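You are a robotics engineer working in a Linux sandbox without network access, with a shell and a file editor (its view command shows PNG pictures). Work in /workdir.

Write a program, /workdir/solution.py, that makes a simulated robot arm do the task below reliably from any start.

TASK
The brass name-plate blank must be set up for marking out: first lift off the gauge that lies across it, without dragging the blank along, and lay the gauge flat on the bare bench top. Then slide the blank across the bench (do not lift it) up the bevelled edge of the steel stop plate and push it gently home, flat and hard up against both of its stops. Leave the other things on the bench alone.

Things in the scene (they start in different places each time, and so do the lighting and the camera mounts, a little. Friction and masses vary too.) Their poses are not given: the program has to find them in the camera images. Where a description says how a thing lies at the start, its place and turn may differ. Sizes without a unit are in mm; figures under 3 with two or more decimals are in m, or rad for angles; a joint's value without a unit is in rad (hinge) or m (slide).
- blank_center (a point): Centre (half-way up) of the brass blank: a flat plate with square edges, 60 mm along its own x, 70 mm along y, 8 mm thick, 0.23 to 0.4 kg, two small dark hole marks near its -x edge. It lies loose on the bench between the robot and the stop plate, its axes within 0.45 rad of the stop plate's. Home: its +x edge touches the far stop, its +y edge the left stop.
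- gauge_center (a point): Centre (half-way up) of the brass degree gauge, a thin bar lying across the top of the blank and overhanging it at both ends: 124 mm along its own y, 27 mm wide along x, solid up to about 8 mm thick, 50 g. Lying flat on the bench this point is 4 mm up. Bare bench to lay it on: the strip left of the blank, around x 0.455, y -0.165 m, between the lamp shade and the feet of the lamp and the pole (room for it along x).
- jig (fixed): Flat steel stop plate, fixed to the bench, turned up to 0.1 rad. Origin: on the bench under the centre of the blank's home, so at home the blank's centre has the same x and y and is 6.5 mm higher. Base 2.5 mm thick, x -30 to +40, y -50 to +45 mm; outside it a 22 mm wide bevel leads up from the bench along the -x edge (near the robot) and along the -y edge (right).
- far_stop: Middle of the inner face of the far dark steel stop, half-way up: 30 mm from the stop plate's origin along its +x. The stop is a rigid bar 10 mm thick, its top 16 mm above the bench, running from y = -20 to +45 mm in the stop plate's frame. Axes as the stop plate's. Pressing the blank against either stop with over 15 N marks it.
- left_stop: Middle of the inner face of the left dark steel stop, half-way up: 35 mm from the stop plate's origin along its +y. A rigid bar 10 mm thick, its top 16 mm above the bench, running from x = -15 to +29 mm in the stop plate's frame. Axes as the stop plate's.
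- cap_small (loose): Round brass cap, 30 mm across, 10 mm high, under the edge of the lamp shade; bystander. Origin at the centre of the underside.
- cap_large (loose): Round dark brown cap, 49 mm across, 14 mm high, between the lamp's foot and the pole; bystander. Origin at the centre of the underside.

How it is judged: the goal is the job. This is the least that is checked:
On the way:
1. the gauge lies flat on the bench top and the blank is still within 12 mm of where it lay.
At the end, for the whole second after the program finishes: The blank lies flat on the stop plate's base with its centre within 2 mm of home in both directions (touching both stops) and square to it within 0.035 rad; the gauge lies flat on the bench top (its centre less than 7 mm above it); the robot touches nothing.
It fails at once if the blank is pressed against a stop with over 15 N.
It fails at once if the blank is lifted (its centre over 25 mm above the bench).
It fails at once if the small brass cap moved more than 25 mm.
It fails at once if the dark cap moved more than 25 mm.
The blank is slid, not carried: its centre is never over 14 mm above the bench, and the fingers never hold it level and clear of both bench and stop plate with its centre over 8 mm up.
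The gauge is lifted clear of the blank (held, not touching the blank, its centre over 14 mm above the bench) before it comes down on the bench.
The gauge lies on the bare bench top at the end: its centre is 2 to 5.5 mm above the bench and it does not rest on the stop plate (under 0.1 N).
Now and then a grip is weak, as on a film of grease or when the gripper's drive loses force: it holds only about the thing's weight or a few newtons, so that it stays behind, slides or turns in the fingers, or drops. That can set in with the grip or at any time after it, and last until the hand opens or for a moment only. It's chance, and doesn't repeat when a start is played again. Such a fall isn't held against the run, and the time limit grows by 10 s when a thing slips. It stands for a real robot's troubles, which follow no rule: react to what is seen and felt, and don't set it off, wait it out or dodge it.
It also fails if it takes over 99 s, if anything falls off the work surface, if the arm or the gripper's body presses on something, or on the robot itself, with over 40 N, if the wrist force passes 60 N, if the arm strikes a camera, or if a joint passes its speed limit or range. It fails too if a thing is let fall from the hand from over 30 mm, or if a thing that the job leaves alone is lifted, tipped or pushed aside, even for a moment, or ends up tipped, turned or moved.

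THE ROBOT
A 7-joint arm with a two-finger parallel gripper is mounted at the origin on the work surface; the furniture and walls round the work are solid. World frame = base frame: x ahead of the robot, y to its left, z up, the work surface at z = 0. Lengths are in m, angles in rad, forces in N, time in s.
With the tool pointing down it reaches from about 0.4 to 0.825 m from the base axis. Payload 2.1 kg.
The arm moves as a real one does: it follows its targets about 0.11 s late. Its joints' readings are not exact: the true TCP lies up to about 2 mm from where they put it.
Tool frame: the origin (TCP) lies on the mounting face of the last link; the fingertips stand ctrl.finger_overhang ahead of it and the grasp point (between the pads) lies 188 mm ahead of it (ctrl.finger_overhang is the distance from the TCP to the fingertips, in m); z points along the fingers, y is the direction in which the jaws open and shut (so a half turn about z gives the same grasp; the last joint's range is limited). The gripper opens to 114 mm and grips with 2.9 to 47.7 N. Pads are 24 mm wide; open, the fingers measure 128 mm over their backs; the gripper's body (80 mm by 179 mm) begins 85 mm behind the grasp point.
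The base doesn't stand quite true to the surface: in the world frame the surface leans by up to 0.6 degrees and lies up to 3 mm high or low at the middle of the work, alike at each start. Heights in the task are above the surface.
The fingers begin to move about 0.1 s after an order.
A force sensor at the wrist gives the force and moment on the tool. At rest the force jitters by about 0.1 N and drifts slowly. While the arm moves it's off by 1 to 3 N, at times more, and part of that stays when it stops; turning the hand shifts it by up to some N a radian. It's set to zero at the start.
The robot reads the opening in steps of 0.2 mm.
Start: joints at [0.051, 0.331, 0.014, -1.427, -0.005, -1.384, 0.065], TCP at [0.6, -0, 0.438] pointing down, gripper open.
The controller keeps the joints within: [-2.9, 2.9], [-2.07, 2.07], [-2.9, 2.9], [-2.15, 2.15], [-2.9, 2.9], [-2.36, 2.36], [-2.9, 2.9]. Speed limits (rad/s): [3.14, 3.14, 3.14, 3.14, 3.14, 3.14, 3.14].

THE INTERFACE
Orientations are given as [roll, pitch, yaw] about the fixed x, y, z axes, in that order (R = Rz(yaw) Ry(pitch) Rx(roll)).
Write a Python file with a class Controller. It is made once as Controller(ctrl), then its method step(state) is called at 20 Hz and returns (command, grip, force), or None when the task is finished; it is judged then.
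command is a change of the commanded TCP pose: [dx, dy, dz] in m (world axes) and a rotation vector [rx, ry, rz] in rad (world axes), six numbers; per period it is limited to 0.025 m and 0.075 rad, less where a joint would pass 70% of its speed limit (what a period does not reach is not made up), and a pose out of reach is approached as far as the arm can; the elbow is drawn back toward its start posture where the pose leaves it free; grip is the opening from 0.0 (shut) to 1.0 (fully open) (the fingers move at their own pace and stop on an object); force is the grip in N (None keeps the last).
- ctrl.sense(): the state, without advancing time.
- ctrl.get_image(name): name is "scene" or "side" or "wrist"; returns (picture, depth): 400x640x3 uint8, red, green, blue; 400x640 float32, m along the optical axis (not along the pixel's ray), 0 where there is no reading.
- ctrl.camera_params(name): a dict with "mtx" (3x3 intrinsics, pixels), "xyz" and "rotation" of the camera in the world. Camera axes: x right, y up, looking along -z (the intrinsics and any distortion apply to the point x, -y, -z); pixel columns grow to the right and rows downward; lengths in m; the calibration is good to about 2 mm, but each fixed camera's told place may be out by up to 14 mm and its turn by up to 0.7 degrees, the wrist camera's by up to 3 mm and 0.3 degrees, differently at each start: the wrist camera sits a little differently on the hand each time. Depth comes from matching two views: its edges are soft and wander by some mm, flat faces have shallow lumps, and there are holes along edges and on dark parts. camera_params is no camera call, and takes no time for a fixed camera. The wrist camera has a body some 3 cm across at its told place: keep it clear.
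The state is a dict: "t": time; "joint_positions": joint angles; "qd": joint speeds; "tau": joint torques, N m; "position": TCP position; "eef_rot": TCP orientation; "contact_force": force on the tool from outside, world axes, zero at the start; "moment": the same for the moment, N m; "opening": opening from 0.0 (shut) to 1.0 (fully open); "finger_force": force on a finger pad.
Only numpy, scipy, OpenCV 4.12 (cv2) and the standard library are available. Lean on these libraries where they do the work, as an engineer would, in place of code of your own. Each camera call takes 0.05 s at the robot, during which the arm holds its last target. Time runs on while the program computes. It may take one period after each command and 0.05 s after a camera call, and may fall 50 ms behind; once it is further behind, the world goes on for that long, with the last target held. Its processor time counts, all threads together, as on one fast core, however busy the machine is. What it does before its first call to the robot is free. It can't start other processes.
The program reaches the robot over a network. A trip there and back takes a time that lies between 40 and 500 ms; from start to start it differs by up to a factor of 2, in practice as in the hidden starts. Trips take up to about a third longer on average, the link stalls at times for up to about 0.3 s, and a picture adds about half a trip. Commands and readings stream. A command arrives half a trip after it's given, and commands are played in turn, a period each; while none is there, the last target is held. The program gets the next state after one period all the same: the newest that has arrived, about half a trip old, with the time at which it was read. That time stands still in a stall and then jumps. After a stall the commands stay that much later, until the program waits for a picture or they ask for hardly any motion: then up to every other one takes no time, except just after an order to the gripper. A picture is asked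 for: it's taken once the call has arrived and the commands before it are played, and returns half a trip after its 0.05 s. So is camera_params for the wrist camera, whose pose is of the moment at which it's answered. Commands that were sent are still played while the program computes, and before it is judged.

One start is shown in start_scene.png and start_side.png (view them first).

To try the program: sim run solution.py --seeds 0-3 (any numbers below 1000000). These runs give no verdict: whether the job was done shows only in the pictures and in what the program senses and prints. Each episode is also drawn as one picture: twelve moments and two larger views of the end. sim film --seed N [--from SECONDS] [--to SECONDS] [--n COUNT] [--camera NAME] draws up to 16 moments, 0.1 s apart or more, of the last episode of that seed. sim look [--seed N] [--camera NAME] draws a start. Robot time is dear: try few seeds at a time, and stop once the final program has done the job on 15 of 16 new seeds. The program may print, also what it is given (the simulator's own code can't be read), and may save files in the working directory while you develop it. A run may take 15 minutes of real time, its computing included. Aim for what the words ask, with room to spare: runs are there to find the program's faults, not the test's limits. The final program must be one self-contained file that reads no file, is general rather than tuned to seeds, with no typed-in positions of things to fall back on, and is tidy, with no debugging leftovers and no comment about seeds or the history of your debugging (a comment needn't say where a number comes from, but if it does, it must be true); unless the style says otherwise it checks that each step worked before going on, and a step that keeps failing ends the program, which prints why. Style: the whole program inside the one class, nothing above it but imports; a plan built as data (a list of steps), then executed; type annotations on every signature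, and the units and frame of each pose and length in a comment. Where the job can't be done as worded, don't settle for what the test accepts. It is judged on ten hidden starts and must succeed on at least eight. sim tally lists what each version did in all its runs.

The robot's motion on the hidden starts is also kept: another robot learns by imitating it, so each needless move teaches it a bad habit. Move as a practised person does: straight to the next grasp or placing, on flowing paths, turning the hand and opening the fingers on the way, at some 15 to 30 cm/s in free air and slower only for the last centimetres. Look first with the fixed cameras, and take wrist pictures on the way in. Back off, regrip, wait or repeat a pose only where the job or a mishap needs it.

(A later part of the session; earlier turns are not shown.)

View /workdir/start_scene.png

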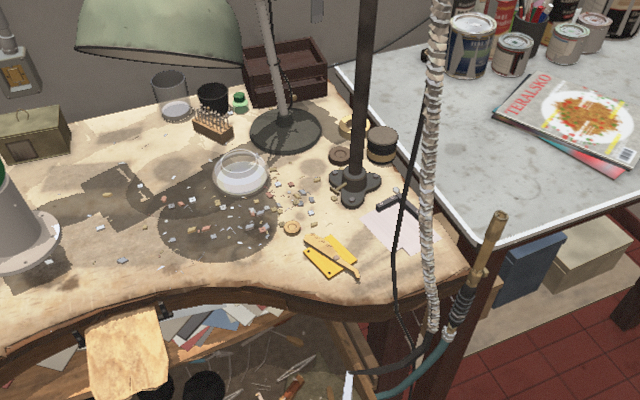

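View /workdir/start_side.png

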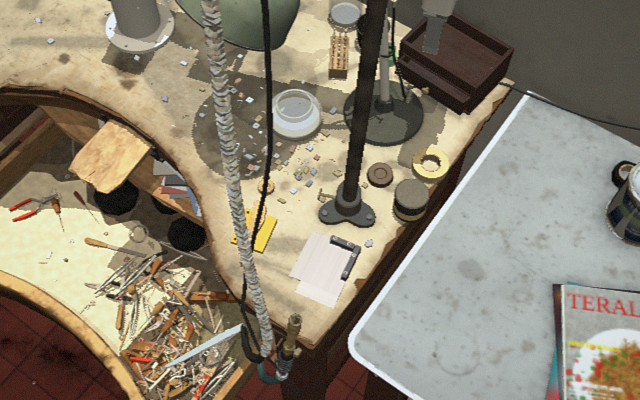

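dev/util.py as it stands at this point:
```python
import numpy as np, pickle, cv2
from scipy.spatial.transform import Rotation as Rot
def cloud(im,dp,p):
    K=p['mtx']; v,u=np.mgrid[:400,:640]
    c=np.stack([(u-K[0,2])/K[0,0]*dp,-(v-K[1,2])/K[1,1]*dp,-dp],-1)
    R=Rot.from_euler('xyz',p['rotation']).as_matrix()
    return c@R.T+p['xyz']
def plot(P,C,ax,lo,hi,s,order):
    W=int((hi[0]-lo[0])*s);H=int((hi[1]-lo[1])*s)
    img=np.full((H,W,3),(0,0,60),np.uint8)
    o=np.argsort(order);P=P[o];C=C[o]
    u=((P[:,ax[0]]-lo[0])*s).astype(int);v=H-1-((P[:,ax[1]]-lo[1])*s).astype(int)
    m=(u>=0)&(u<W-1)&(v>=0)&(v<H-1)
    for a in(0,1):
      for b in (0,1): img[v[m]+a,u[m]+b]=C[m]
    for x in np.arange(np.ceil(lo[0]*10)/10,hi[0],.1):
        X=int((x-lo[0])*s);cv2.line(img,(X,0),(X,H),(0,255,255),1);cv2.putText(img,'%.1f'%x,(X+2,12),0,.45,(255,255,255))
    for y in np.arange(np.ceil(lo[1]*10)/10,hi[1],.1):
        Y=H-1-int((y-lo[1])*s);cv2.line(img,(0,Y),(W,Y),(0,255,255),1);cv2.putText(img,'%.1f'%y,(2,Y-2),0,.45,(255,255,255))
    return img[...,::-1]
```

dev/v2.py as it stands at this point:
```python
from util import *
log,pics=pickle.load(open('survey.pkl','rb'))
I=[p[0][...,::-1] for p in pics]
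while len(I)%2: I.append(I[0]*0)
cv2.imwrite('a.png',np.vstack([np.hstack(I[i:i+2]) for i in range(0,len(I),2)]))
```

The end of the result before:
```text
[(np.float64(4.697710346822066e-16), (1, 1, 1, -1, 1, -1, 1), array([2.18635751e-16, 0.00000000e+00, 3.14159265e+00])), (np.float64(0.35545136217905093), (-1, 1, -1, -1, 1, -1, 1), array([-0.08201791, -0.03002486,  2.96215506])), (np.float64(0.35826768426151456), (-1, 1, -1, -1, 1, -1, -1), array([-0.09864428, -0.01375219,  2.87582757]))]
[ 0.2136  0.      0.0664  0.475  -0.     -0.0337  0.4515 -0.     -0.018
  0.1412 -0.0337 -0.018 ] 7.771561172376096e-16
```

```bash
cd /workdir; cat > dev/probe.py <<'E'
import numpy as np, pickle
from scipy.spatial.transform import Rotation as Rot
D=Rot.from_euler('xyz',[np.pi,0,0])
def O(rz=0,rx=0,ry=0): return Rot.from_euler('xyz',[rx,ry,rz])*D
class Controller:
    def __init__(s, ctrl):
        s.c=ctrl; s.g=s.run(); s.log=[]; s.pics=[]; s.gr=1.0
    def go(s,q,Q,v=.1,lim=8):
        q=np.array(q); rv=(Q*s.R.inv()).as_rotvec(); n=int(max(np.linalg.norm(q-s.p)/(v*.05),np.linalg.norm(rv)/.04))+1
        d=(q-s.p)/n; f0=s.st['contact_force'].copy()
        for i in range(n):
            if np.linalg.norm(s.st['contact_force']-f0)>lim: print('hit',s.st['position'],s.p,s.st['contact_force']); return False
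            s.p=s.p+d; s.R=Rot.from_rotvec(rv/n)*s.R
            yield np.r_[d,rv/n],s.gr,None
        return True
    def pic(s,names=('wrist',)):
        for i in range(6): yield np.zeros(6),s.gr,None
        for n in names:
            im,dp=s.c.get_image(n); s.pics.append((im,dp,s.c.camera_params(n),s.c.sense()))
        st=s.c.sense(); print('%.1f'%st['t'],s.p.round(4),(st['position']-s.p).round(4),st['joint_positions'].round(2),st['contact_force'].round(1),st['tau'].round(1))
    def run(s):
        for n in ('scene','side'):
            im,dp=s.c.get_image(n); s.pics.append((im,dp,s.c.camera_params(n),s.c.sense()))
        st=s.c.sense(); s.p=st['position'].copy(); s.R=Rot.from_euler('xyz',st['eef_rot']); print(s.p,st['eef_rot'])
        s.gr=.5
        for q,y in [((.56,-.11,.5),-.7),((.47,-.16,.5),-.6),((.42,-.25,.5),-.6),((.43,-.31,.48),-.9)]:
            ok=yield from s.go(q,O(y),.06)
            if not ok: return
            yield from s.pic()
        yield from s.go((.45,-.33,.40),O(-1.57),.06); s.gr=1; yield from s.pic(('wrist','scene','side'))
        yield from s.go((.45,-.34,.30),O(-1.57),.06); yield from s.pic()
        print('cable'); 
        yield from s.go((.45,-.45,.30),O(-1.57),.02,5); yield from s.pic(('scene','side'))
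        yield from s.go((.44,-.32,.30),O(-1.57),.06); s.gr=0
        yield from s.go((.43,-.30,.52),O(-1.),.08); yield from s.pic()
        print('shade')
        yield from s.go((.34,-.21,.53),O(-1.),.02,5); yield from s.pic(('scene','side'))
    def step(s,st):
        s.st=st; s.log.append(st)
        r=next(s.g,None)
        if r is None: pickle.dump((s.log,s.pics),open('/workdir/dev/probe.pkl','wb'))
        return r
E
sim run dev/probe.py --seeds 0; cd dev; cat > v2.py <<'E'
from util import *
import sys
log,pics=pickle.load(open(sys.argv[1],'rb'))[:2]
I=[p[0][...,::-1] for p in pics]
while len(I)%3: I.append(I[0]*0)
cv2.imwrite('a.png',np.vstack([np.hstack(I[i:i+3]) for i in range(0,len(I),3)]))
E
python v2.py probe.pkl
```

View /workdir/dev/a.png

```text
seed 0: ran (34.51 s, 0.05 s of it while the program computed)
  peaks (forces smoothed over 0.04 s; joint_speed as a share of its limit): {'wrist_N': 17.18, 'joint_speed': 0.15}
  printed:
    [0.6001379  0.00221377 0.43726625] [-3.13609243e+00  2.44445954e-04  1.55728186e-03]
    3.2 [ 0.56 -0.11  0.5 ] [-0.0001 -0.0027  0.0008] [-0.07  0.27 -0.08 -1.37  0.02 -1.5   0.55] [ 3.2 -2.  -0.6] [ -0.9 -21.9   0.   11.   -0.6  -0.3   0.1]
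    5.6 [ 0.47 -0.16  0.5 ] [ 0.0003 -0.0021  0.0002] [-0.17  0.11 -0.1  -1.56  0.01 -1.47  0.34] [ 2.6 -1.6 -0.2] [ -1.2 -17.2   0.4   8.2  -0.6  -0.3  -0. ]
    8.0 [ 0.42 -0.25  0.5 ] [ 0.0008 -0.0009  0.0002] [-0.34  0.1  -0.13 -1.57  0.01 -1.47  0.13] [ 2.5 -1.3 -0.1] [ -1.3 -12.6   0.    9.8  -0.7   0.1   0. ]
    9.7 [ 0.43 -0.31  0.48] [ 0.0008 -0.0018 -0.    ] [-0.45  0.2  -0.13 -1.51  0.02 -1.44  0.32] [ 3.5 -3.2  0.2] [ -1.4 -15.9   0.2  11.5  -0.6   0.2   0.1]
    12.2 [ 0.45 -0.33  0.4 ] [-0.0005 -0.0027  0.0004] [-0.46  0.29 -0.13 -1.57  0.04 -1.28  0.97] [ 4.5 -6.1 -0.2] [  1.  -13.5  -0.1   7.9  -0.6   0.2   0. ]
    14.5 [ 0.45 -0.34  0.3 ] [-0.0001 -0.0023 -0.0001] [-0.52  0.38 -0.08 -1.7   0.03 -1.08  0.96] [ 4.1 -6.1  0.1] [ -1.3 -17.7  -0.2   7.1  -0.6   0.2   0.1]
    cable
    20.7 [ 0.45 -0.45  0.3 ] [-0.0005 -0.0027  0.0002] [-0.73  0.5  -0.   -1.5  -0.   -1.14  0.84] [ 4.6 -6.2 -0.1] [  0.7 -19.2  -0.3  11.4  -0.6  -0.3   0. ]
    26.3 [ 0.43 -0.3   0.52] [-0.0004 -0.0023  0.0006] [-0.56  0.15  0.02 -1.47 -0.01 -1.52  0.46] [ 4.  -3.1 -0.3] [  1.3 -15.7  -1.2  12.7  -0.1  -0.3  -0.1]
    shade
    hit [ 0.35343418 -0.22537249  0.52905581] [ 0.34703125 -0.21703125  0.52921875] [ 8.30157184 -6.21980814 -2.22721373]
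    33.1 [ 0.347  -0.217   0.5292] [ 0.0038 -0.0049  0.0009] [-0.42 -0.08 -0.04 -1.69 -0.02 -1.52  0.53] [ 16.  -13.2  -6.4] [  2.1 -15.7  -0.9   6.3   0.2  -4.7   0.1]
seed 0 drawn, picture: /workdir/pics/film_3_0.png
1 run
```

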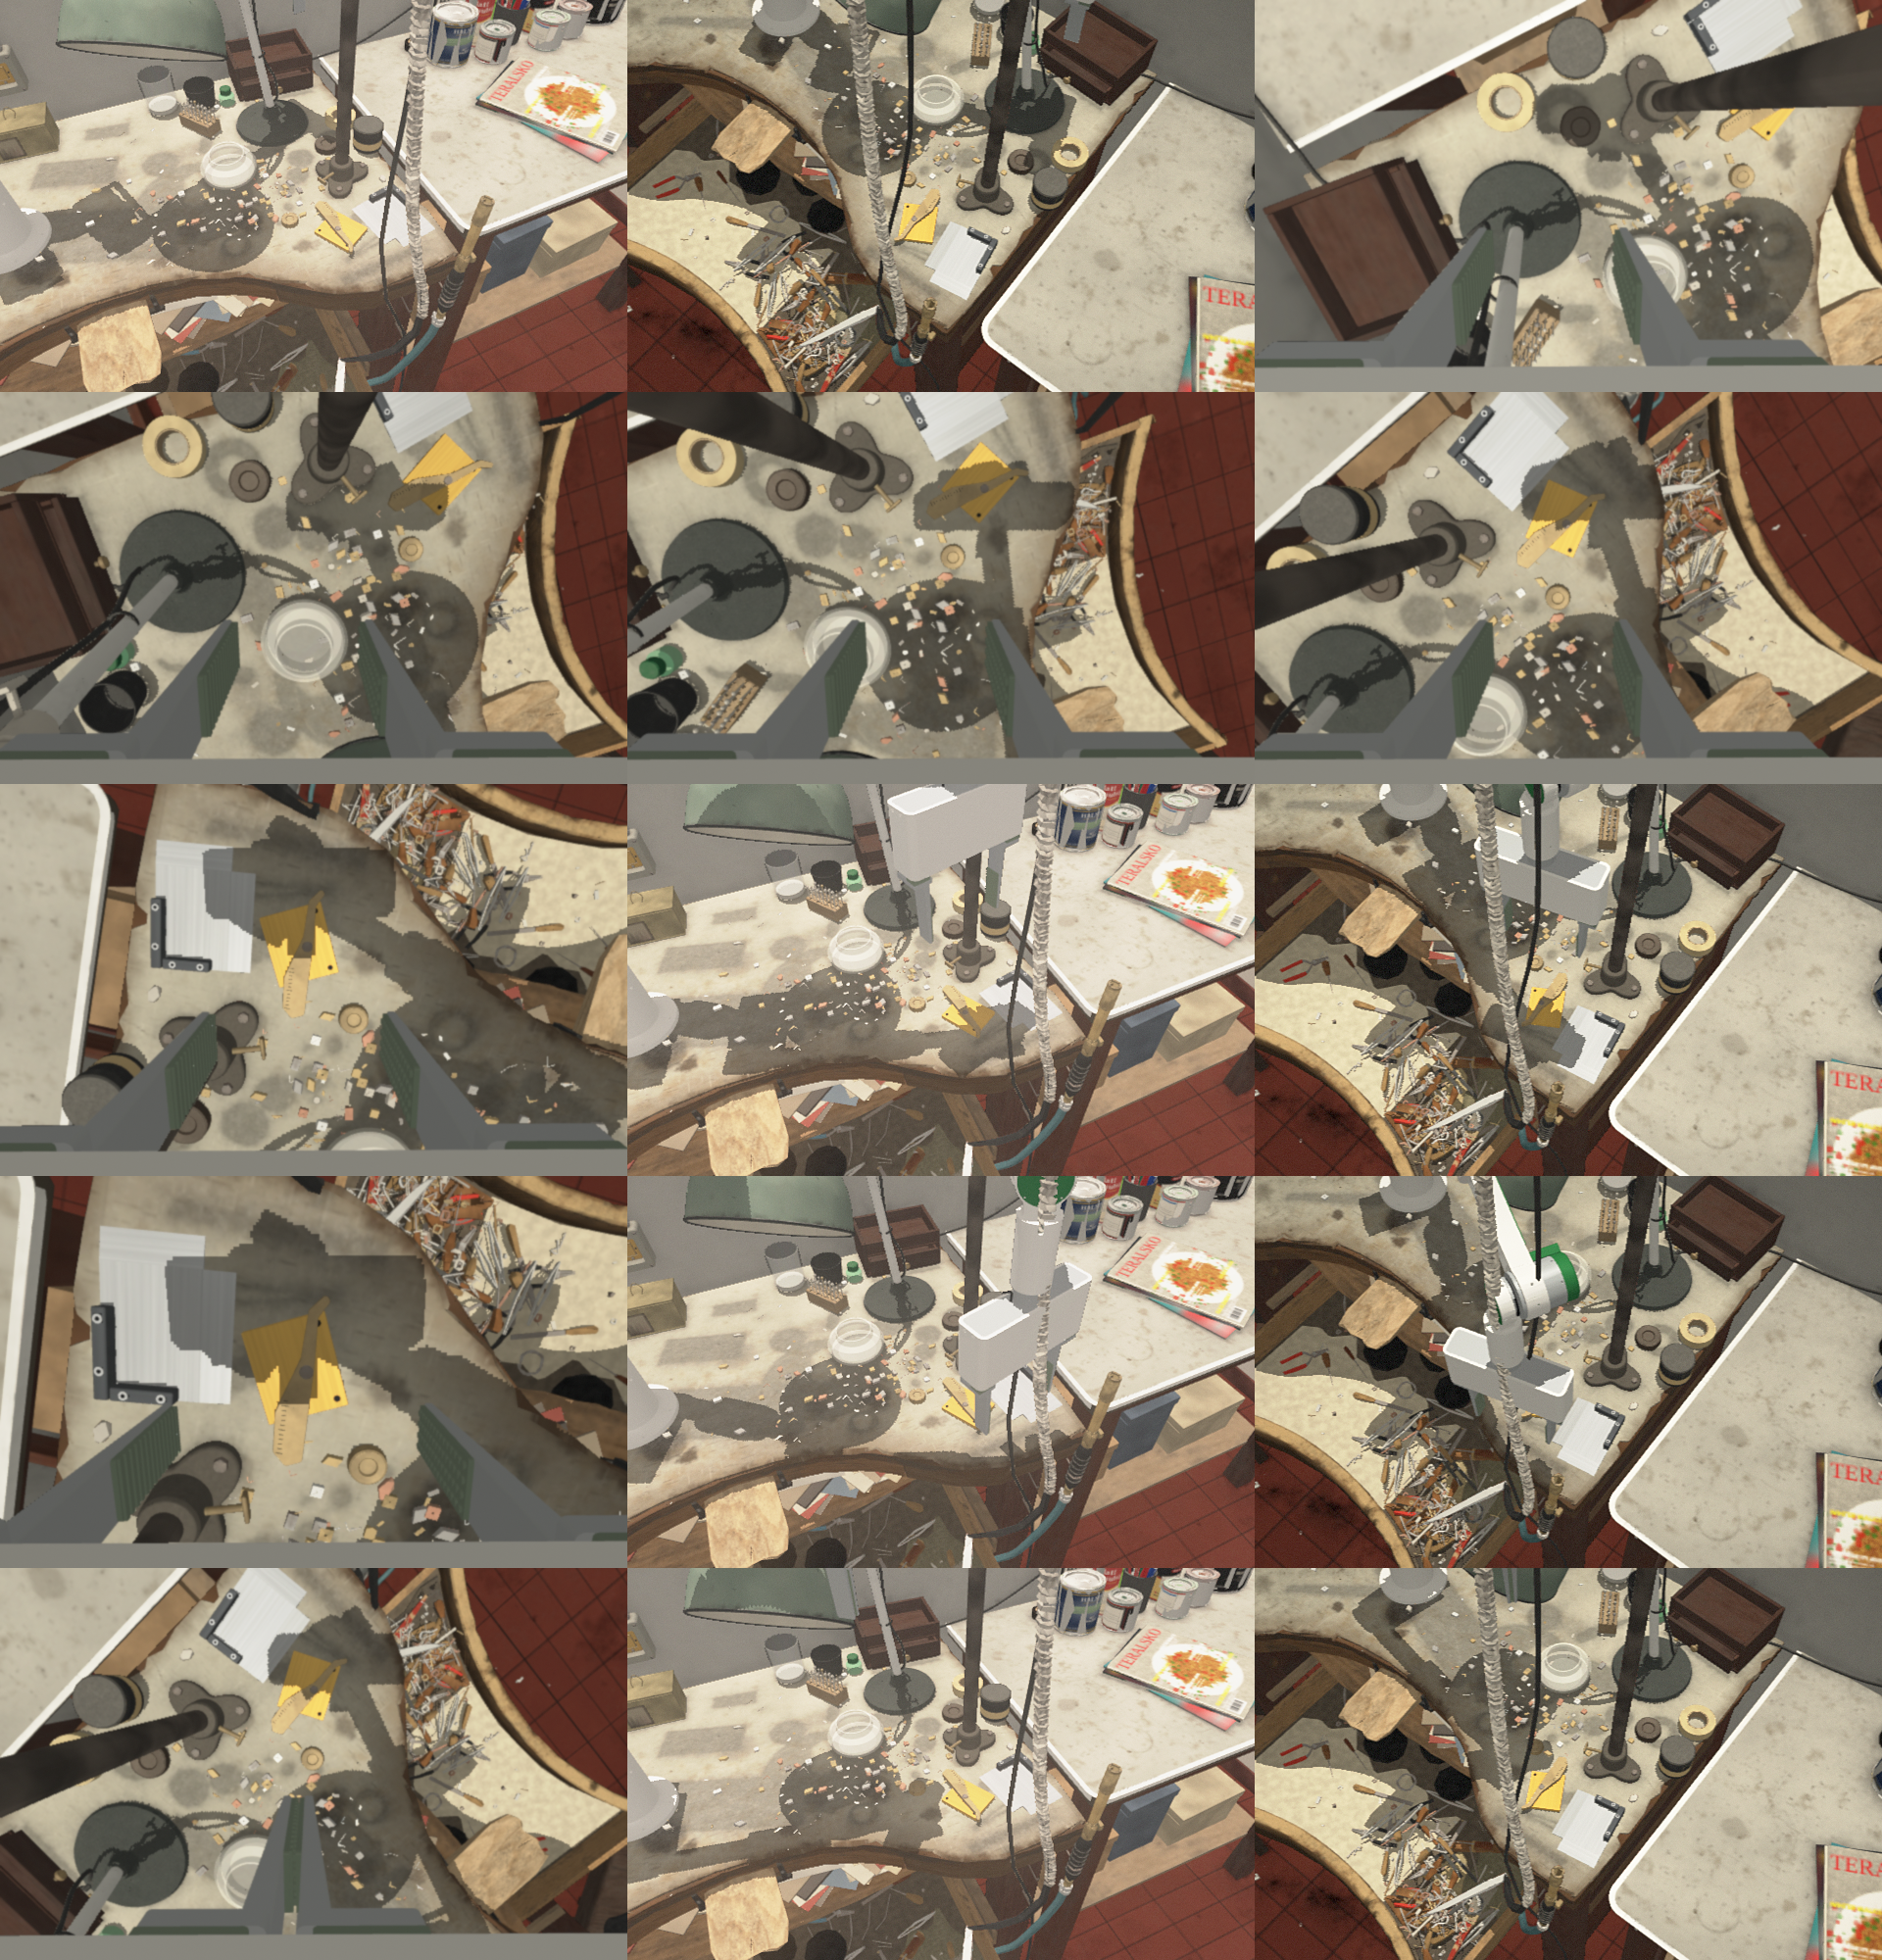

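```bash
cd /workdir; python - <<'E'
s=open('dev/probe.py').read()
a=s.index("        s.gr=.5"); b=s.index("    def step")
s=s[:a]+'''        s.gr=1
        yield from s.go((.60,-.05,.66),O(-.5),.15,12)
        yield from s.go((.53,-.10,.77),O(-.5),.1,12); yield from s.pic()
        yield from s.go((.44,-.12,.80),O(-.5),.1,12); yield from s.pic()
        yield from s.go((.40,-.14,.80),O(-1.57),.1,12); yield from s.pic()
        yield from s.go((.40,-.20,.76),O(-.6),.1,12); yield from s.pic()
        yield from s.go((.41,-.30,.58),O(-.6),.1,12)
        yield from s.go((.44,-.35,.40),O(-1.57),.1,12); yield from s.pic()
        yield from s.go((.45,-.37,.25),O(-1.57),.1,12); yield from s.pic(('wrist','scene','side'))
        yield from s.go((.40,-.42,.23),O(-1.57),.1,12); yield from s.pic(('scene','side'))
        yield from s.go((.53,-.42,.24),O(-1.57),.1,12); yield from s.pic(('wrist','scene','side'))
'''+s[b:].replace('probe.pkl','probe2.pkl')
open('dev/probe2.py','w').write(s)
E
sim run dev/probe2.py --seeds 1; cd dev; python v2.py probe2.pkl
```

View /workdir/dev/a.png

```text
seed 1: ran (20.62 s, 0.06 s of it while the program computed)
  peaks (forces smoothed over 0.04 s; joint_speed as a share of its limit): {'wrist_N': 1.16, 'joint_speed': 0.28}
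  printed:
    [0.60013999 0.00220655 0.4372618 ] [-3.13609082e+00  2.46506362e-04  1.54527200e-03]
    3.7 [ 0.53 -0.1   0.77] [-0.0005 -0.0012  0.0011] [-0.15  0.34  0.07 -0.64 -0.03 -2.16  0.39] [-1.2 -0.3 -0.4] [ -1.3 -14.    0.3   9.8  -0.5  -0.2   0.1]
    5.2 [ 0.44 -0.12  0.8 ] [-0.0001 -0.0031  0.0002] [-0.22  0.18  0.04 -0.78 -0.01 -2.19  0.32] [-1.2  0.1  0.3] [ -0.8 -16.6   0.5   6.6  -0.5  -0.2   0. ]
    7.1 [ 0.4  -0.14  0.8 ] [ 0.     -0.0021  0.0002] [-0.22  0.11 -0.04 -0.86  0.   -2.18  1.31] [-4.6  0.9  0. ] [ -1.3 -15.2   0.6   6.6  -0.4   0.2   0.1]
    8.9 [ 0.4  -0.2   0.76] [ 0.0009 -0.0006  0.0002] [-0.38  0.1   0.   -0.97 -0.01 -2.07  0.21] [-1.7 -0.5  0.3] [ -1.5 -15.1   0.1   7.1  -0.7   0.2   0.1]
    13.4 [ 0.44 -0.35  0.4 ] [-0.0005 -0.003  -0.0004] [-0.52  0.3  -0.12 -1.56  0.03 -1.29  0.94] [-4.5  1.   0.4] [ -1.3 -18.2  -0.2   7.9  -0.6   0.2   0. ]
    15.7 [ 0.45 -0.37  0.25] [-0.0005 -0.0027 -0.0001] [-0.58  0.46 -0.06 -1.69  0.03 -0.99  0.92] [-4.7  0.5 -0. ] [  0.7 -20.3  -0.4   6.7  -0.5   0.2   0. ]
    17.1 [ 0.4  -0.42  0.23] [ 0.0002 -0.002  -0.0001] [-0.7   0.48 -0.06 -1.72  0.03 -0.95  0.8 ] [-5.   0.6 -0.2] [ -1.3 -19.2  -0.5   6.4  -0.5   0.    0.1]
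    19.2 [ 0.53 -0.42  0.24] [-0.0003 -0.0025  0.0002] [-0.63  0.63  0.01 -1.44 -0.01 -1.08  0.96] [-4.7  0.4 -0. ] [ -1.3 -22.   -0.4  11.1  -0.5  -0.2   0. ]
seed 1 drawn, picture: /workdir/pics/film_4_1.png
1 run
```

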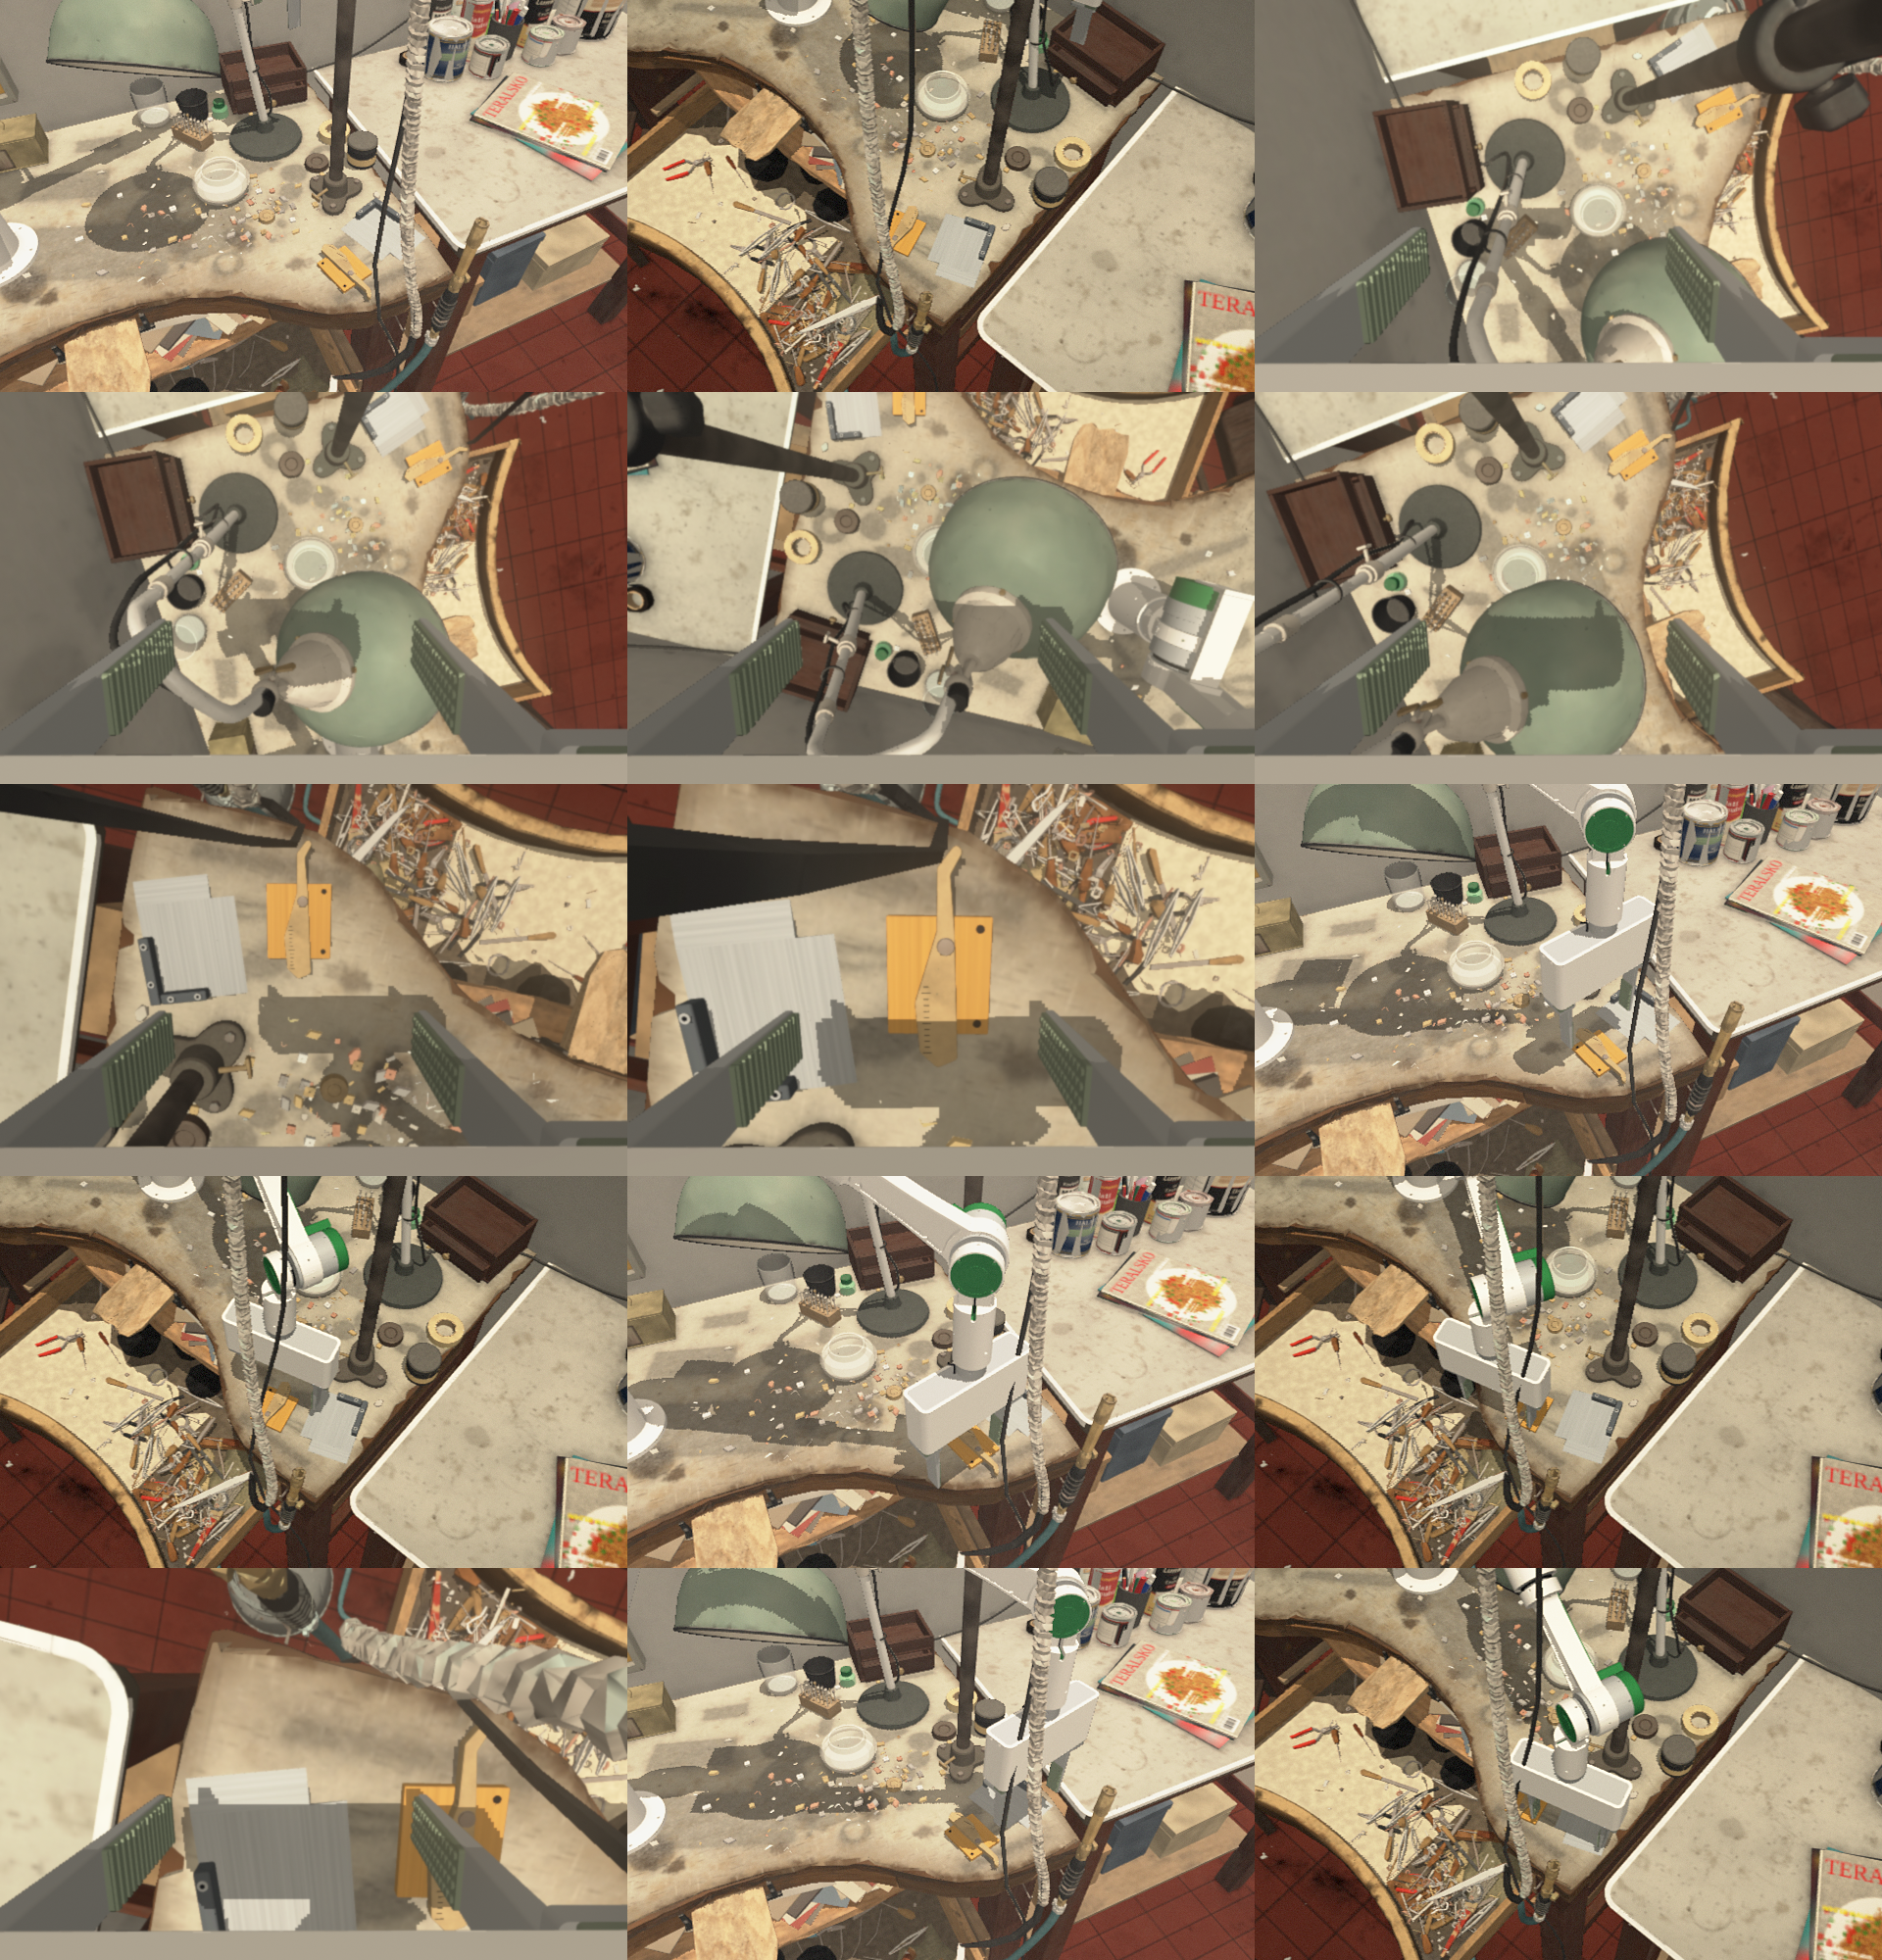

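```bash
cd /workdir/dev; cat >> util.py <<'E'
SG=(1,1,1,-1,1,-1,1)
def fk(q):
    R=np.eye(3);Rs=[]
    for i in range(7):
        a=np.array([0,0,1.]) if i%2==0 else np.array([0,1.,0])
        R=R@Rot.from_rotvec(a*SG[i]*q[i]).as_matrix();Rs.append(R)
    S=np.array([0,0,.2136])
    E=S+Rs[1]@[0,.0664,.475]+Rs[2]@[0,-.0337,0]*2
    W=E+Rs[3]@[0,0,.4515]+Rs[4]@[0,-.036,0]
    T=W+Rs[5]@[0,0,.1412]
    return Rs,E,W,T
def clean(im,dp,p,thr=.02):
    w=cloud(im,dp,p)
    g=cv2.dilate(dp,np.ones((3,3)))-cv2.erode(dp,np.ones((3,3)))
    m=(dp>0)&(g<thr)
    if p['mtx'][0,0]<420:
        m[370:]=0; m[230:]&=dp[230:]>.21
    return w[m],im[m]
E
cat > v4.py <<'E'
from util import *
P=[];C=[];A=[];AC=[]
M=np.load('map.npz')
for f in ['probe.pkl','probe2.pkl']:
  log,pics=pickle.load(open(f,'rb'))
  print(np.abs(fk(log[100]['joint_positions'])[3]-log[100]['position']).max())
  for im,dp,p,st in pics:
    w,c=clean(im,dp,p)
    if p['mtx'][0,0]<420: P.append(w);C.append(c)
    elif st['position'][2]<.41:
        Rs,E,W,T=fk(st['joint_positions'])
        m=(w[:,2]>T[2]-.01)&(c.max(1)>90)&(np.hypot(w[:,0]-.29,w[:,1]+.135)>.11)&(w[:,1]<-.1)
        A.append((w[m]-W)@Rs[4]);AC.append(c[m])
P=np.concatenate(P+[M['P']]);C=np.concatenate(C+[M['C']]);np.savez('map2.npz',P=P,C=C)
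A=np.concatenate(A);AC=np.concatenate(AC)
a=plot(A,AC,(2,1),(-.4,-.2),(.2,.2),1500,-A[:,0]);b=plot(A,AC,(2,0),(-.4,-.2),(.2,.2),1500,-A[:,1])
cv2.imwrite('a.png',np.hstack([a,b]))
m=(P[:,0]<.62)&(P[:,1]<.1)&(P[:,0]>.15)&(P[:,1]>-.35)&(P[:,2]>.12)
C=np.clip(C*1.2+20,0,255).astype(np.uint8)
a=plot(P[m],C[m],(0,2),(0.15,.1),(.65,.7),1200,-P[m,1]);b=plot(P[m],C[m],(1,2),(-.35,.1),(.1,.7),1200,P[m,0]);c=plot(P[m],C[m],(0,1),(0.15,-.5),(.65,.1),1200,P[m,2])
cv2.imwrite('b.png',np.hstack([a[:719],b[:719],c[:719]]))
E
python v4.py
```

View /workdir/dev/a.png

View /workdir/dev/b.png

```text
9.726663235065658e-05
0.00011164507954453118
```

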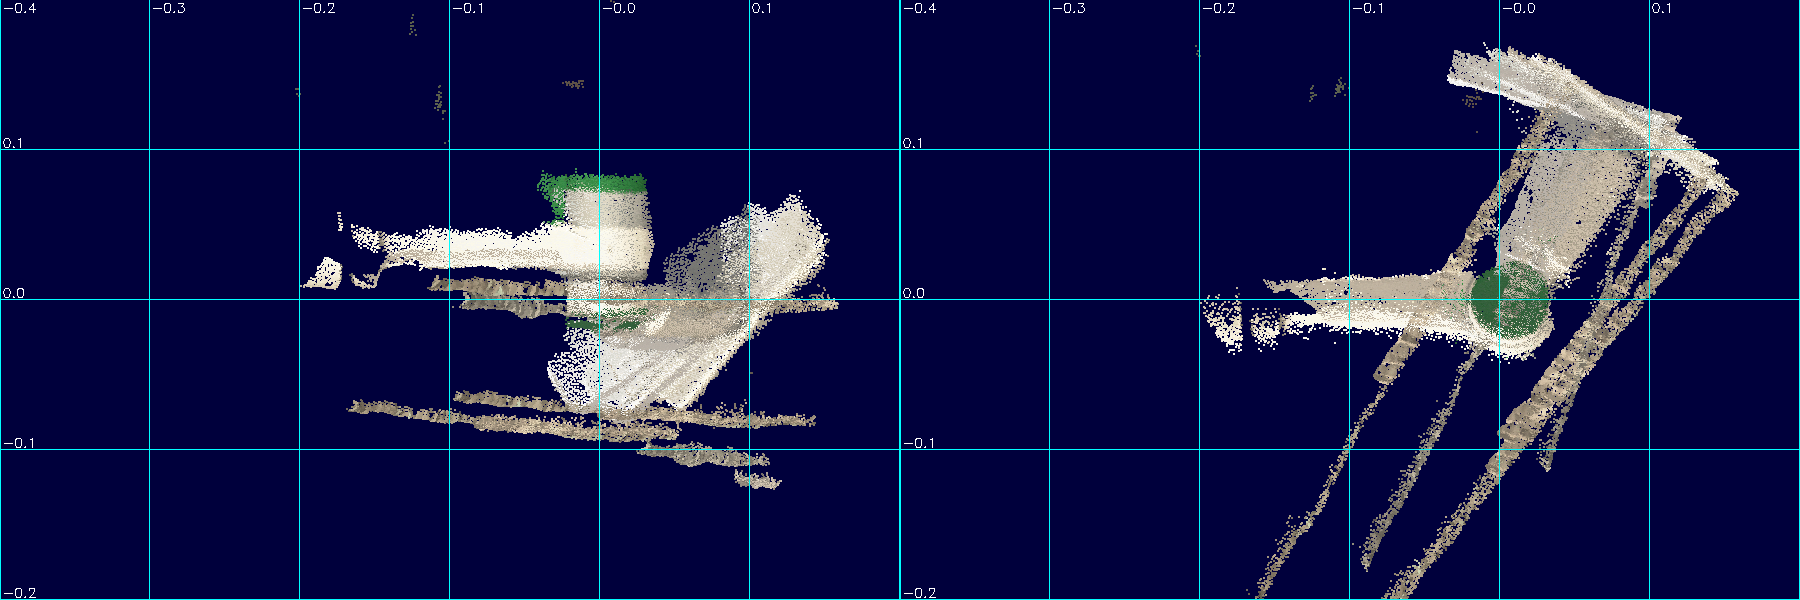

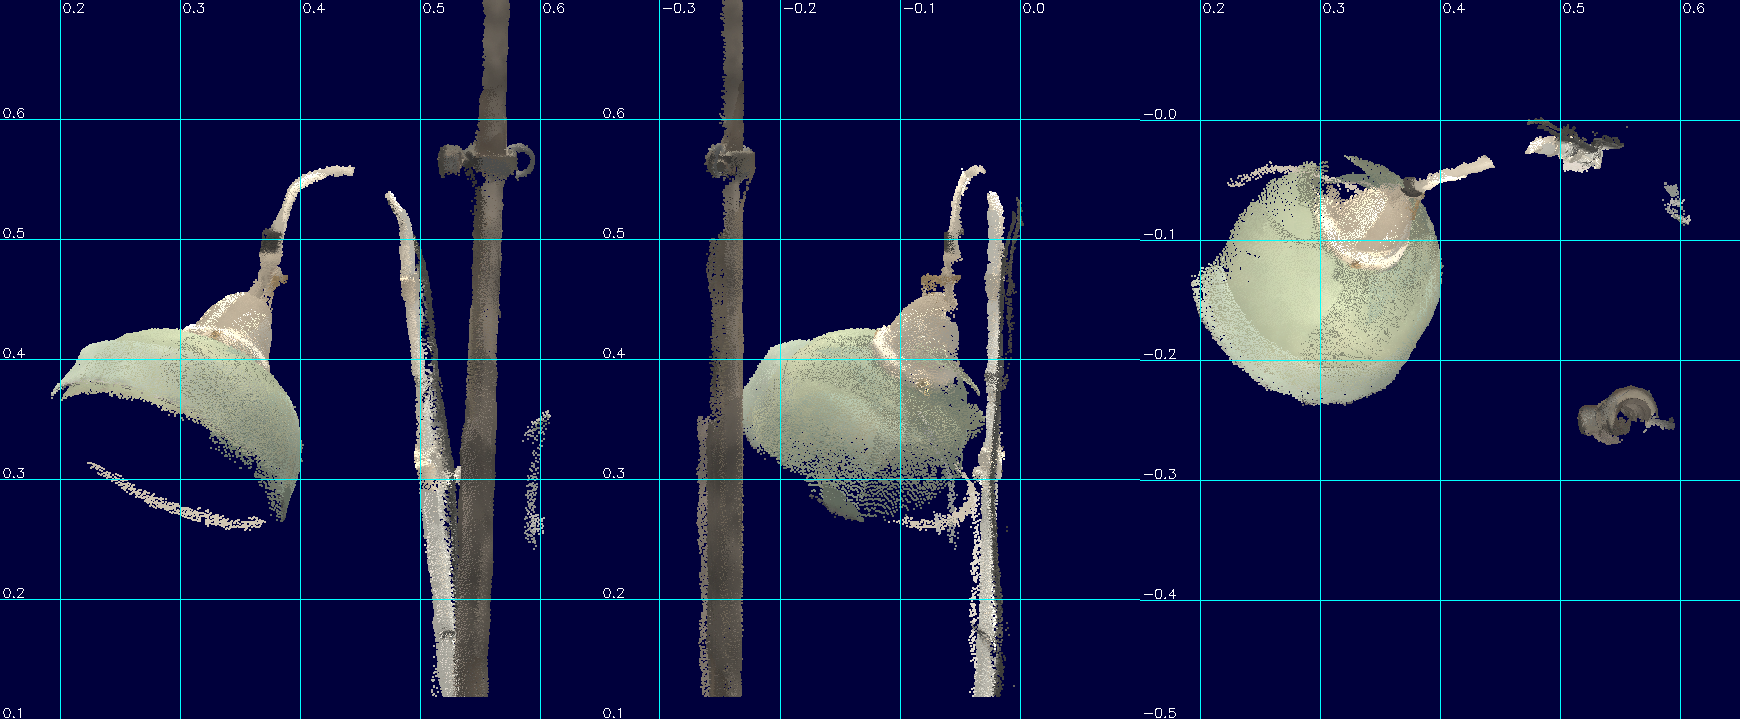

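```bash
cd /workdir/dev; cat > clear.py <<'E'
from util import *
from scipy.spatial import cKDTree
M=np.load('/workdir/dev/map2.npz');P=M['P']
P=P[(P[:,2]>.035)&(P[:,0]>.17)&(P[:,0]<.72)&(P[:,1]>-.30)&(P[:,1]<.15)]
P=P[~((P[:,0]>.575)&(P[:,2]>.2)&(P[:,1]>-.12)&(P[:,1]<.12))]
P=np.unique((P/.004).round(),axis=0)*.004
P=P[np.array([len(x) for x in cKDTree(P).query_ball_point(P,.009)])>5]
P=np.vstack([P,np.linspace([.44,-.033,.56],[.475,-.022,.54],10),np.linspace([.565,-.245,.7],[.57,-.24,1.],60)])
TR=cKDTree(P)
Q0=np.array([0.051,0.331,0.014,-1.427,-0.005,-1.384,0.065])
D=Rot.from_euler('xyz',[np.pi,0,0])
def O(rz=0,rx=0,ry=0): return Rot.from_euler('xyz',[rx,ry,0])*Rot.from_euler('z',rz)*D
Z=Rot.from_rotvec([0,0,np.pi])
def err(q,p,R):
    Rs,E,W,T=fk(q); return np.r_[p-T,(R*(Rot.from_matrix(Rs[6])*Z).inv()).as_rotvec()]
def ik(p,R,q=None,q3=None):
    q=Q0.copy() if q is None else q.copy()
    for i in range(40):
        if q3 is not None: q[2]=q3
        e=err(q,p,R);J=np.array([(e-err(q+np.eye(7)[j]*1e-5,p,R))/1e-5 for j in range(7)]).T
        if q3 is not None: J[:,2]=0
        Ji=np.linalg.pinv(J);dq=Ji@e+(0 if q3 is not None else .5)*(np.eye(7)-Ji@J)@(Q0-q)
        q+=dq*min(1,.4/max(1e-9,np.abs(dq).max()))
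        if np.abs(dq).max()<1e-4:break
    return q
def clearance(q,op=.114):
    Rs,E,W,T=fk(q);R=(Rot.from_matrix(Rs[6])*Z).as_matrix();out={}
    def seg(a,b,r):
        d,i=TR.query(np.linspace(a,b,25));return d.min()-r
    out['fore']=min(seg(W+Rs[4]@[0,.035,0],W+Rs[4]@[0,.035,-.16],.023),seg(W+Rs[4]@[0,.036,-.19],E,.04))
    def cyl(c,ax,lo,hi,r):
        d=P-c;t=d@ax;rad=np.linalg.norm(d-t[:,None]*ax,axis=1)
        return np.hypot(np.maximum(rad-r,0),np.maximum(np.maximum(lo-t,t-hi),0)).min()
    out['wrist']=cyl(W,Rs[4][:,1],-.025,.087,.036)
    out['link']=seg(W,T,.03)
    out['upper']=seg(np.array([0,0,.21])+Rs[1]@[0,.0664,0],E+Rs[1]@[0,.03,0],.05)
    L=(P-T)@R
    def box(c,h): return np.linalg.norm(np.maximum(np.abs(L-c)-h,0),axis=1).min()
    out['body']=box([0,0,.052],[.04,.09,.052]);out['cam']=np.linalg.norm(L-[.067,.006,.019],axis=1).min()-.018
    out['fing']=box([0,0,.15],[.012,op/2+.012,.05])
    return out
def show(tag,p,R,op=.05,q3=None):
    q=ik(np.array(p)-R.apply([0,0,.199]),R,q3=q3);c=clearance(q,op)
    print(tag,np.round(p,3),q.round(2),{k:int(v*1000) for k,v in c.items()})
if __name__=='__main__':
  show('start',(.6,0,.239),O(),.114)
  for p in [(.455,-.165),(.47,-.165),(.455,-.18),(.47,-.18),(.46,-.2),(.45,-.22)]:
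    for q3 in (0,-.15): show('lay',(*p,0.001),O(0),q3=q3)
  for rx,ry in [(0,-.1),(0,-.2),(.1,0),(.1,-.1)]: show(f'tilt{rx,ry}',(.455,-.17,0.001),O(0,rx,ry))
  for p in [(.41,-.28),(.40,-.27),(.45,-.28),(.47,-.3)]:
    for y in (-1.57,-1.1,-2.1): show(f'pick{y}',(*p,0.009),O(y))
  for p in [(.55,-.37),(.55,-.36),(.53,-.36),(.55,-.42)]:
    for q3 in (0,-.15):show('home',(*p,0.004),O(-1.57),q3=q3)
E
python clear.py
```

```text
start [0.6   0.    0.239] [ 0.05  0.33  0.01 -1.43 -0.   -1.39  0.07] {'fore': 38, 'wrist': 89, 'link': 58, 'upper': 157, 'body': 35, 'cam': 134, 'fing': 52}
lay [ 0.455 -0.165  0.001] [-0.27  0.35  0.   -2.   -0.   -0.79 -0.27] {'fore': -15, 'wrist': 21, 'link': 27, 'upper': 127, 'body': 28, 'cam': 45, 'fing': 11}
lay [ 0.455 -0.165  0.001] [-0.15  0.38 -0.15 -1.98  0.08 -0.79 -0.34] {'fore': -18, 'wrist': 21, 'link': 27, 'upper': 136, 'body': 28, 'cam': 45, 'fing': 11}
lay [ 0.47  -0.165  0.001] [-0.26  0.37  0.   -1.97 -0.   -0.8  -0.26] {'fore': -17, 'wrist': 36, 'link': 42, 'upper': 122, 'body': 13, 'cam': 43, 'fing': 26}
lay [ 0.47  -0.165  0.001] [-0.14  0.4  -0.15 -1.94  0.08 -0.8  -0.33] {'fore': -21, 'wrist': 35, 'link': 42, 'upper': 130, 'body': 13, 'cam': 43, 'fing': 26}
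lay [ 0.455 -0.18   0.001] [-0.3   0.36  0.   -1.99 -0.   -0.79 -0.3 ] {'fore': -9, 'wrist': 26, 'link': 33, 'upper': 123, 'body': 28, 'cam': 31, 'fing': 18}
lay [ 0.455 -0.18   0.001] [-0.18  0.39 -0.15 -1.96  0.08 -0.8  -0.37] {'fore': -15, 'wrist': 27, 'link': 33, 'upper': 131, 'body': 28, 'cam': 31, 'fing': 18}
lay [ 0.47  -0.18   0.001] [-0.29  0.38 -0.   -1.96 -0.   -0.8  -0.29] {'fore': -12, 'wrist': 40, 'link': 46, 'upper': 118, 'body': 13, 'cam': 28, 'fing': 27}
lay [ 0.47  -0.18   0.001] [-0.17  0.41 -0.15 -1.93  0.08 -0.81 -0.36] {'fore': -16, 'wrist': 40, 'link': 46, 'upper': 126, 'body': 13, 'cam': 28, 'fing': 27}
lay [ 0.46  -0.2    0.001] [-0.34  0.38 -0.   -1.96 -0.   -0.8  -0.34] {'fore': -1, 'wrist': 37, 'link': 45, 'upper': 116, 'body': 23, 'cam': 11, 'fing': 16}
lay [ 0.46  -0.2    0.001] [-0.21  0.41 -0.15 -1.93  0.08 -0.81 -0.41] {'fore': -7, 'wrist': 39, 'link': 45, 'upper': 123, 'body': 23, 'cam': 11, 'fing': 16}
lay [ 0.45  -0.22   0.001] [-0.38  0.38  0.   -1.96 -0.   -0.8  -0.38] {'fore': 7, 'wrist': 37, 'link': 46, 'upper': 113, 'body': 33, 'cam': 2, 'fing': 21}
lay [ 0.45  -0.22   0.001] [-0.26  0.41 -0.15 -1.94  0.08 -0.81 -0.45] {'fore': 2, 'wrist': 39, 'link': 46, 'upper': 120, 'body': 33, 'cam': 2, 'fing': 21}
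tilt(0, -0.1) [ 0.455 -0.17   0.001] [-0.22  0.32 -0.1  -2.06  0.1  -0.67 -0.38] {'fore': -21, 'wrist': 0, 'link': -1, 'upper': 142, 'body': 31, 'cam': 48, 'fing': 8}
tilt(0, -0.2) [ 0.455 -0.17   0.001] [-0.25  0.28 -0.09 -2.13  0.17 -0.55 -0.47] {'fore': -21, 'wrist': 0, 'link': -27, 'upper': 149, 'body': 25, 'cam': 60, 'fing': 6}
tilt(0.1, 0) [ 0.455 -0.17   0.001] [-0.29  0.39 -0.07 -1.95  0.16 -0.85 -0.46] {'fore': 0, 'wrist': 36, 'link': 41, 'upper': 119, 'body': 28, 'cam': 24, 'fing': 13}
tilt(0.1, -0.1) [ 0.455 -0.17   0.001] [-0.32  0.34 -0.07 -2.02  0.23 -0.74 -0.55] {'fore': -7, 'wrist': 7, 'link': 14, 'upper': 129, 'body': 36, 'cam': 34, 'fing': 11}
pick-1.57 [ 0.41  -0.28   0.009] [-0.15  0.48 -0.46 -1.89  0.28 -0.84  0.81] {'fore': 11, 'wrist': 40, 'link': 47, 'upper': 123, 'body': 24, 'cam': 133, 'fing': 37}
pick-1.1 [ 0.41  -0.28   0.009] [-0.23  0.44 -0.35 -1.91  0.2  -0.83  0.41] {'fore': 10, 'wrist': 42, 'link': 47, 'upper': 121, 'body': 20, 'cam': 106, 'fing': 38}
pick-2.1 [ 0.41  -0.28   0.009] [-0.05  0.53 -0.6  -1.86  0.39 -0.86  1.26] {'fore': 12, 'wrist': 36, 'link': 47, 'upper': 126, 'body': 33, 'cam': 155, 'fing': 45}
pick-1.57 [ 0.4   -0.27   0.009] [-0.13  0.45 -0.47 -1.92  0.27 -0.83  0.82] {'fore': 2, 'wrist': 30, 'link': 33, 'upper': 131, 'body': 34, 'cam': 136, 'fing': 47}
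pick-1.1 [ 0.4   -0.27   0.009] [-0.22  0.42 -0.36 -1.94  0.2  -0.82  0.41] {'fore': 2, 'wrist': 29, 'link': 33, 'upper': 128, 'body': 26, 'cam': 107, 'fing': 45}
pick-2.1 [ 0.4   -0.27   0.009] [-0.03  0.51 -0.61 -1.9   0.38 -0.85  1.26] {'fore': 3, 'wrist': 31, 'link': 33, 'upper': 133, 'body': 33, 'cam': 152, 'fing': 49}
pick-1.57 [ 0.45  -0.28   0.009] [-0.14  0.53 -0.44 -1.8   0.28 -0.87  0.85] {'fore': 21, 'wrist': 2, 'link': 52, 'upper': 111, 'body': 0, 'cam': 102, 'fing': 4}
pick-1.1 [ 0.45  -0.28   0.009] [-0.23  0.49 -0.33 -1.82  0.2  -0.86  0.45] {'fore': 21, 'wrist': 7, 'link': 52, 'upper': 108, 'body': 0, 'cam': 78, 'fing': 2}
pick-2.1 [ 0.45  -0.28   0.009] [-0.05  0.58 -0.57 -1.78  0.39 -0.9   1.3 ] {'fore': 15, 'wrist': 0, 'link': 52, 'upper': 115, 'body': 11, 'cam': 120, 'fing': 20}
pick-1.57 [ 0.47  -0.3    0.009] [-0.18  0.57 -0.42 -1.73  0.28 -0.9   0.84] {'fore': 21, 'wrist': 0, 'link': 41, 'upper': 96, 'body': 0, 'cam': 104, 'fing': 18}
pick-1.1 [ 0.47  -0.3    0.009] [-0.26  0.53 -0.32 -1.75  0.2  -0.89  0.44] {'fore': 22, 'wrist': 0, 'link': 41, 'upper': 93, 'body': 0, 'cam': 85, 'fing': 11}
pick-2.1 [ 0.47  -0.3    0.009] [-0.1   0.62 -0.55 -1.71  0.39 -0.92  1.3 ] {'fore': 19, 'wrist': 0, 'link': 41, 'upper': 99, 'body': 18, 'cam': 117, 'fing': 28}
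home [ 0.55  -0.37   0.004] [-0.54  0.64  0.   -1.51  0.   -0.99  1.03] {'fore': 32, 'wrist': 14, 'link': 72, 'upper': 31, 'body': 62, 'cam': 151, 'fing': 78}
home [ 0.55  -0.37   0.004] [-0.44  0.68 -0.15 -1.48  0.11 -0.99  0.96] {'fore': 28, 'wrist': 21, 'link': 72, 'upper': 32, 'body': 62, 'cam': 151, 'fing': 78}
home [ 0.55  -0.36   0.004] [-0.52  0.63  0.   -1.53 -0.   -0.98  1.05] {'fore': 24, 'wrist': 8, 'link': 62, 'upper': 34, 'body': 52, 'cam': 141, 'fing': 68}
home [ 0.55  -0.36   0.004] [-0.42  0.67 -0.15 -1.5   0.11 -0.99  0.97] {'fore': 21, 'wrist': 14, 'link': 62, 'upper': 36, 'body': 52, 'cam': 141, 'fing': 68}
home [ 0.53  -0.36   0.004] [-0.54  0.61  0.   -1.58 -0.   -0.96  1.03] {'fore': 29, 'wrist': 0, 'link': 62, 'upper': 42, 'body': 51, 'cam': 141, 'fing': 67}
home [ 0.53  -0.36   0.004] [-0.44  0.64 -0.15 -1.55  0.11 -0.96  0.95] {'fore': 28, 'wrist': 0, 'link': 62, 'upper': 44, 'body': 51, 'cam': 141, 'fing': 67}
home [ 0.55  -0.42   0.004] [-0.6   0.7  -0.   -1.42  0.   -1.03  0.97] {'fore': 69, 'wrist': 62, 'link': 122, 'upper': 15, 'body': 112, 'cam': 201, 'fing': 128}
home [ 0.55  -0.42   0.004] [-0.5   0.73 -0.15 -1.39  0.12 -1.03  0.89] {'fore': 64, 'wrist': 66, 'link': 122, 'upper': 13, 'body': 112, 'cam': 201, 'fing': 128}
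```

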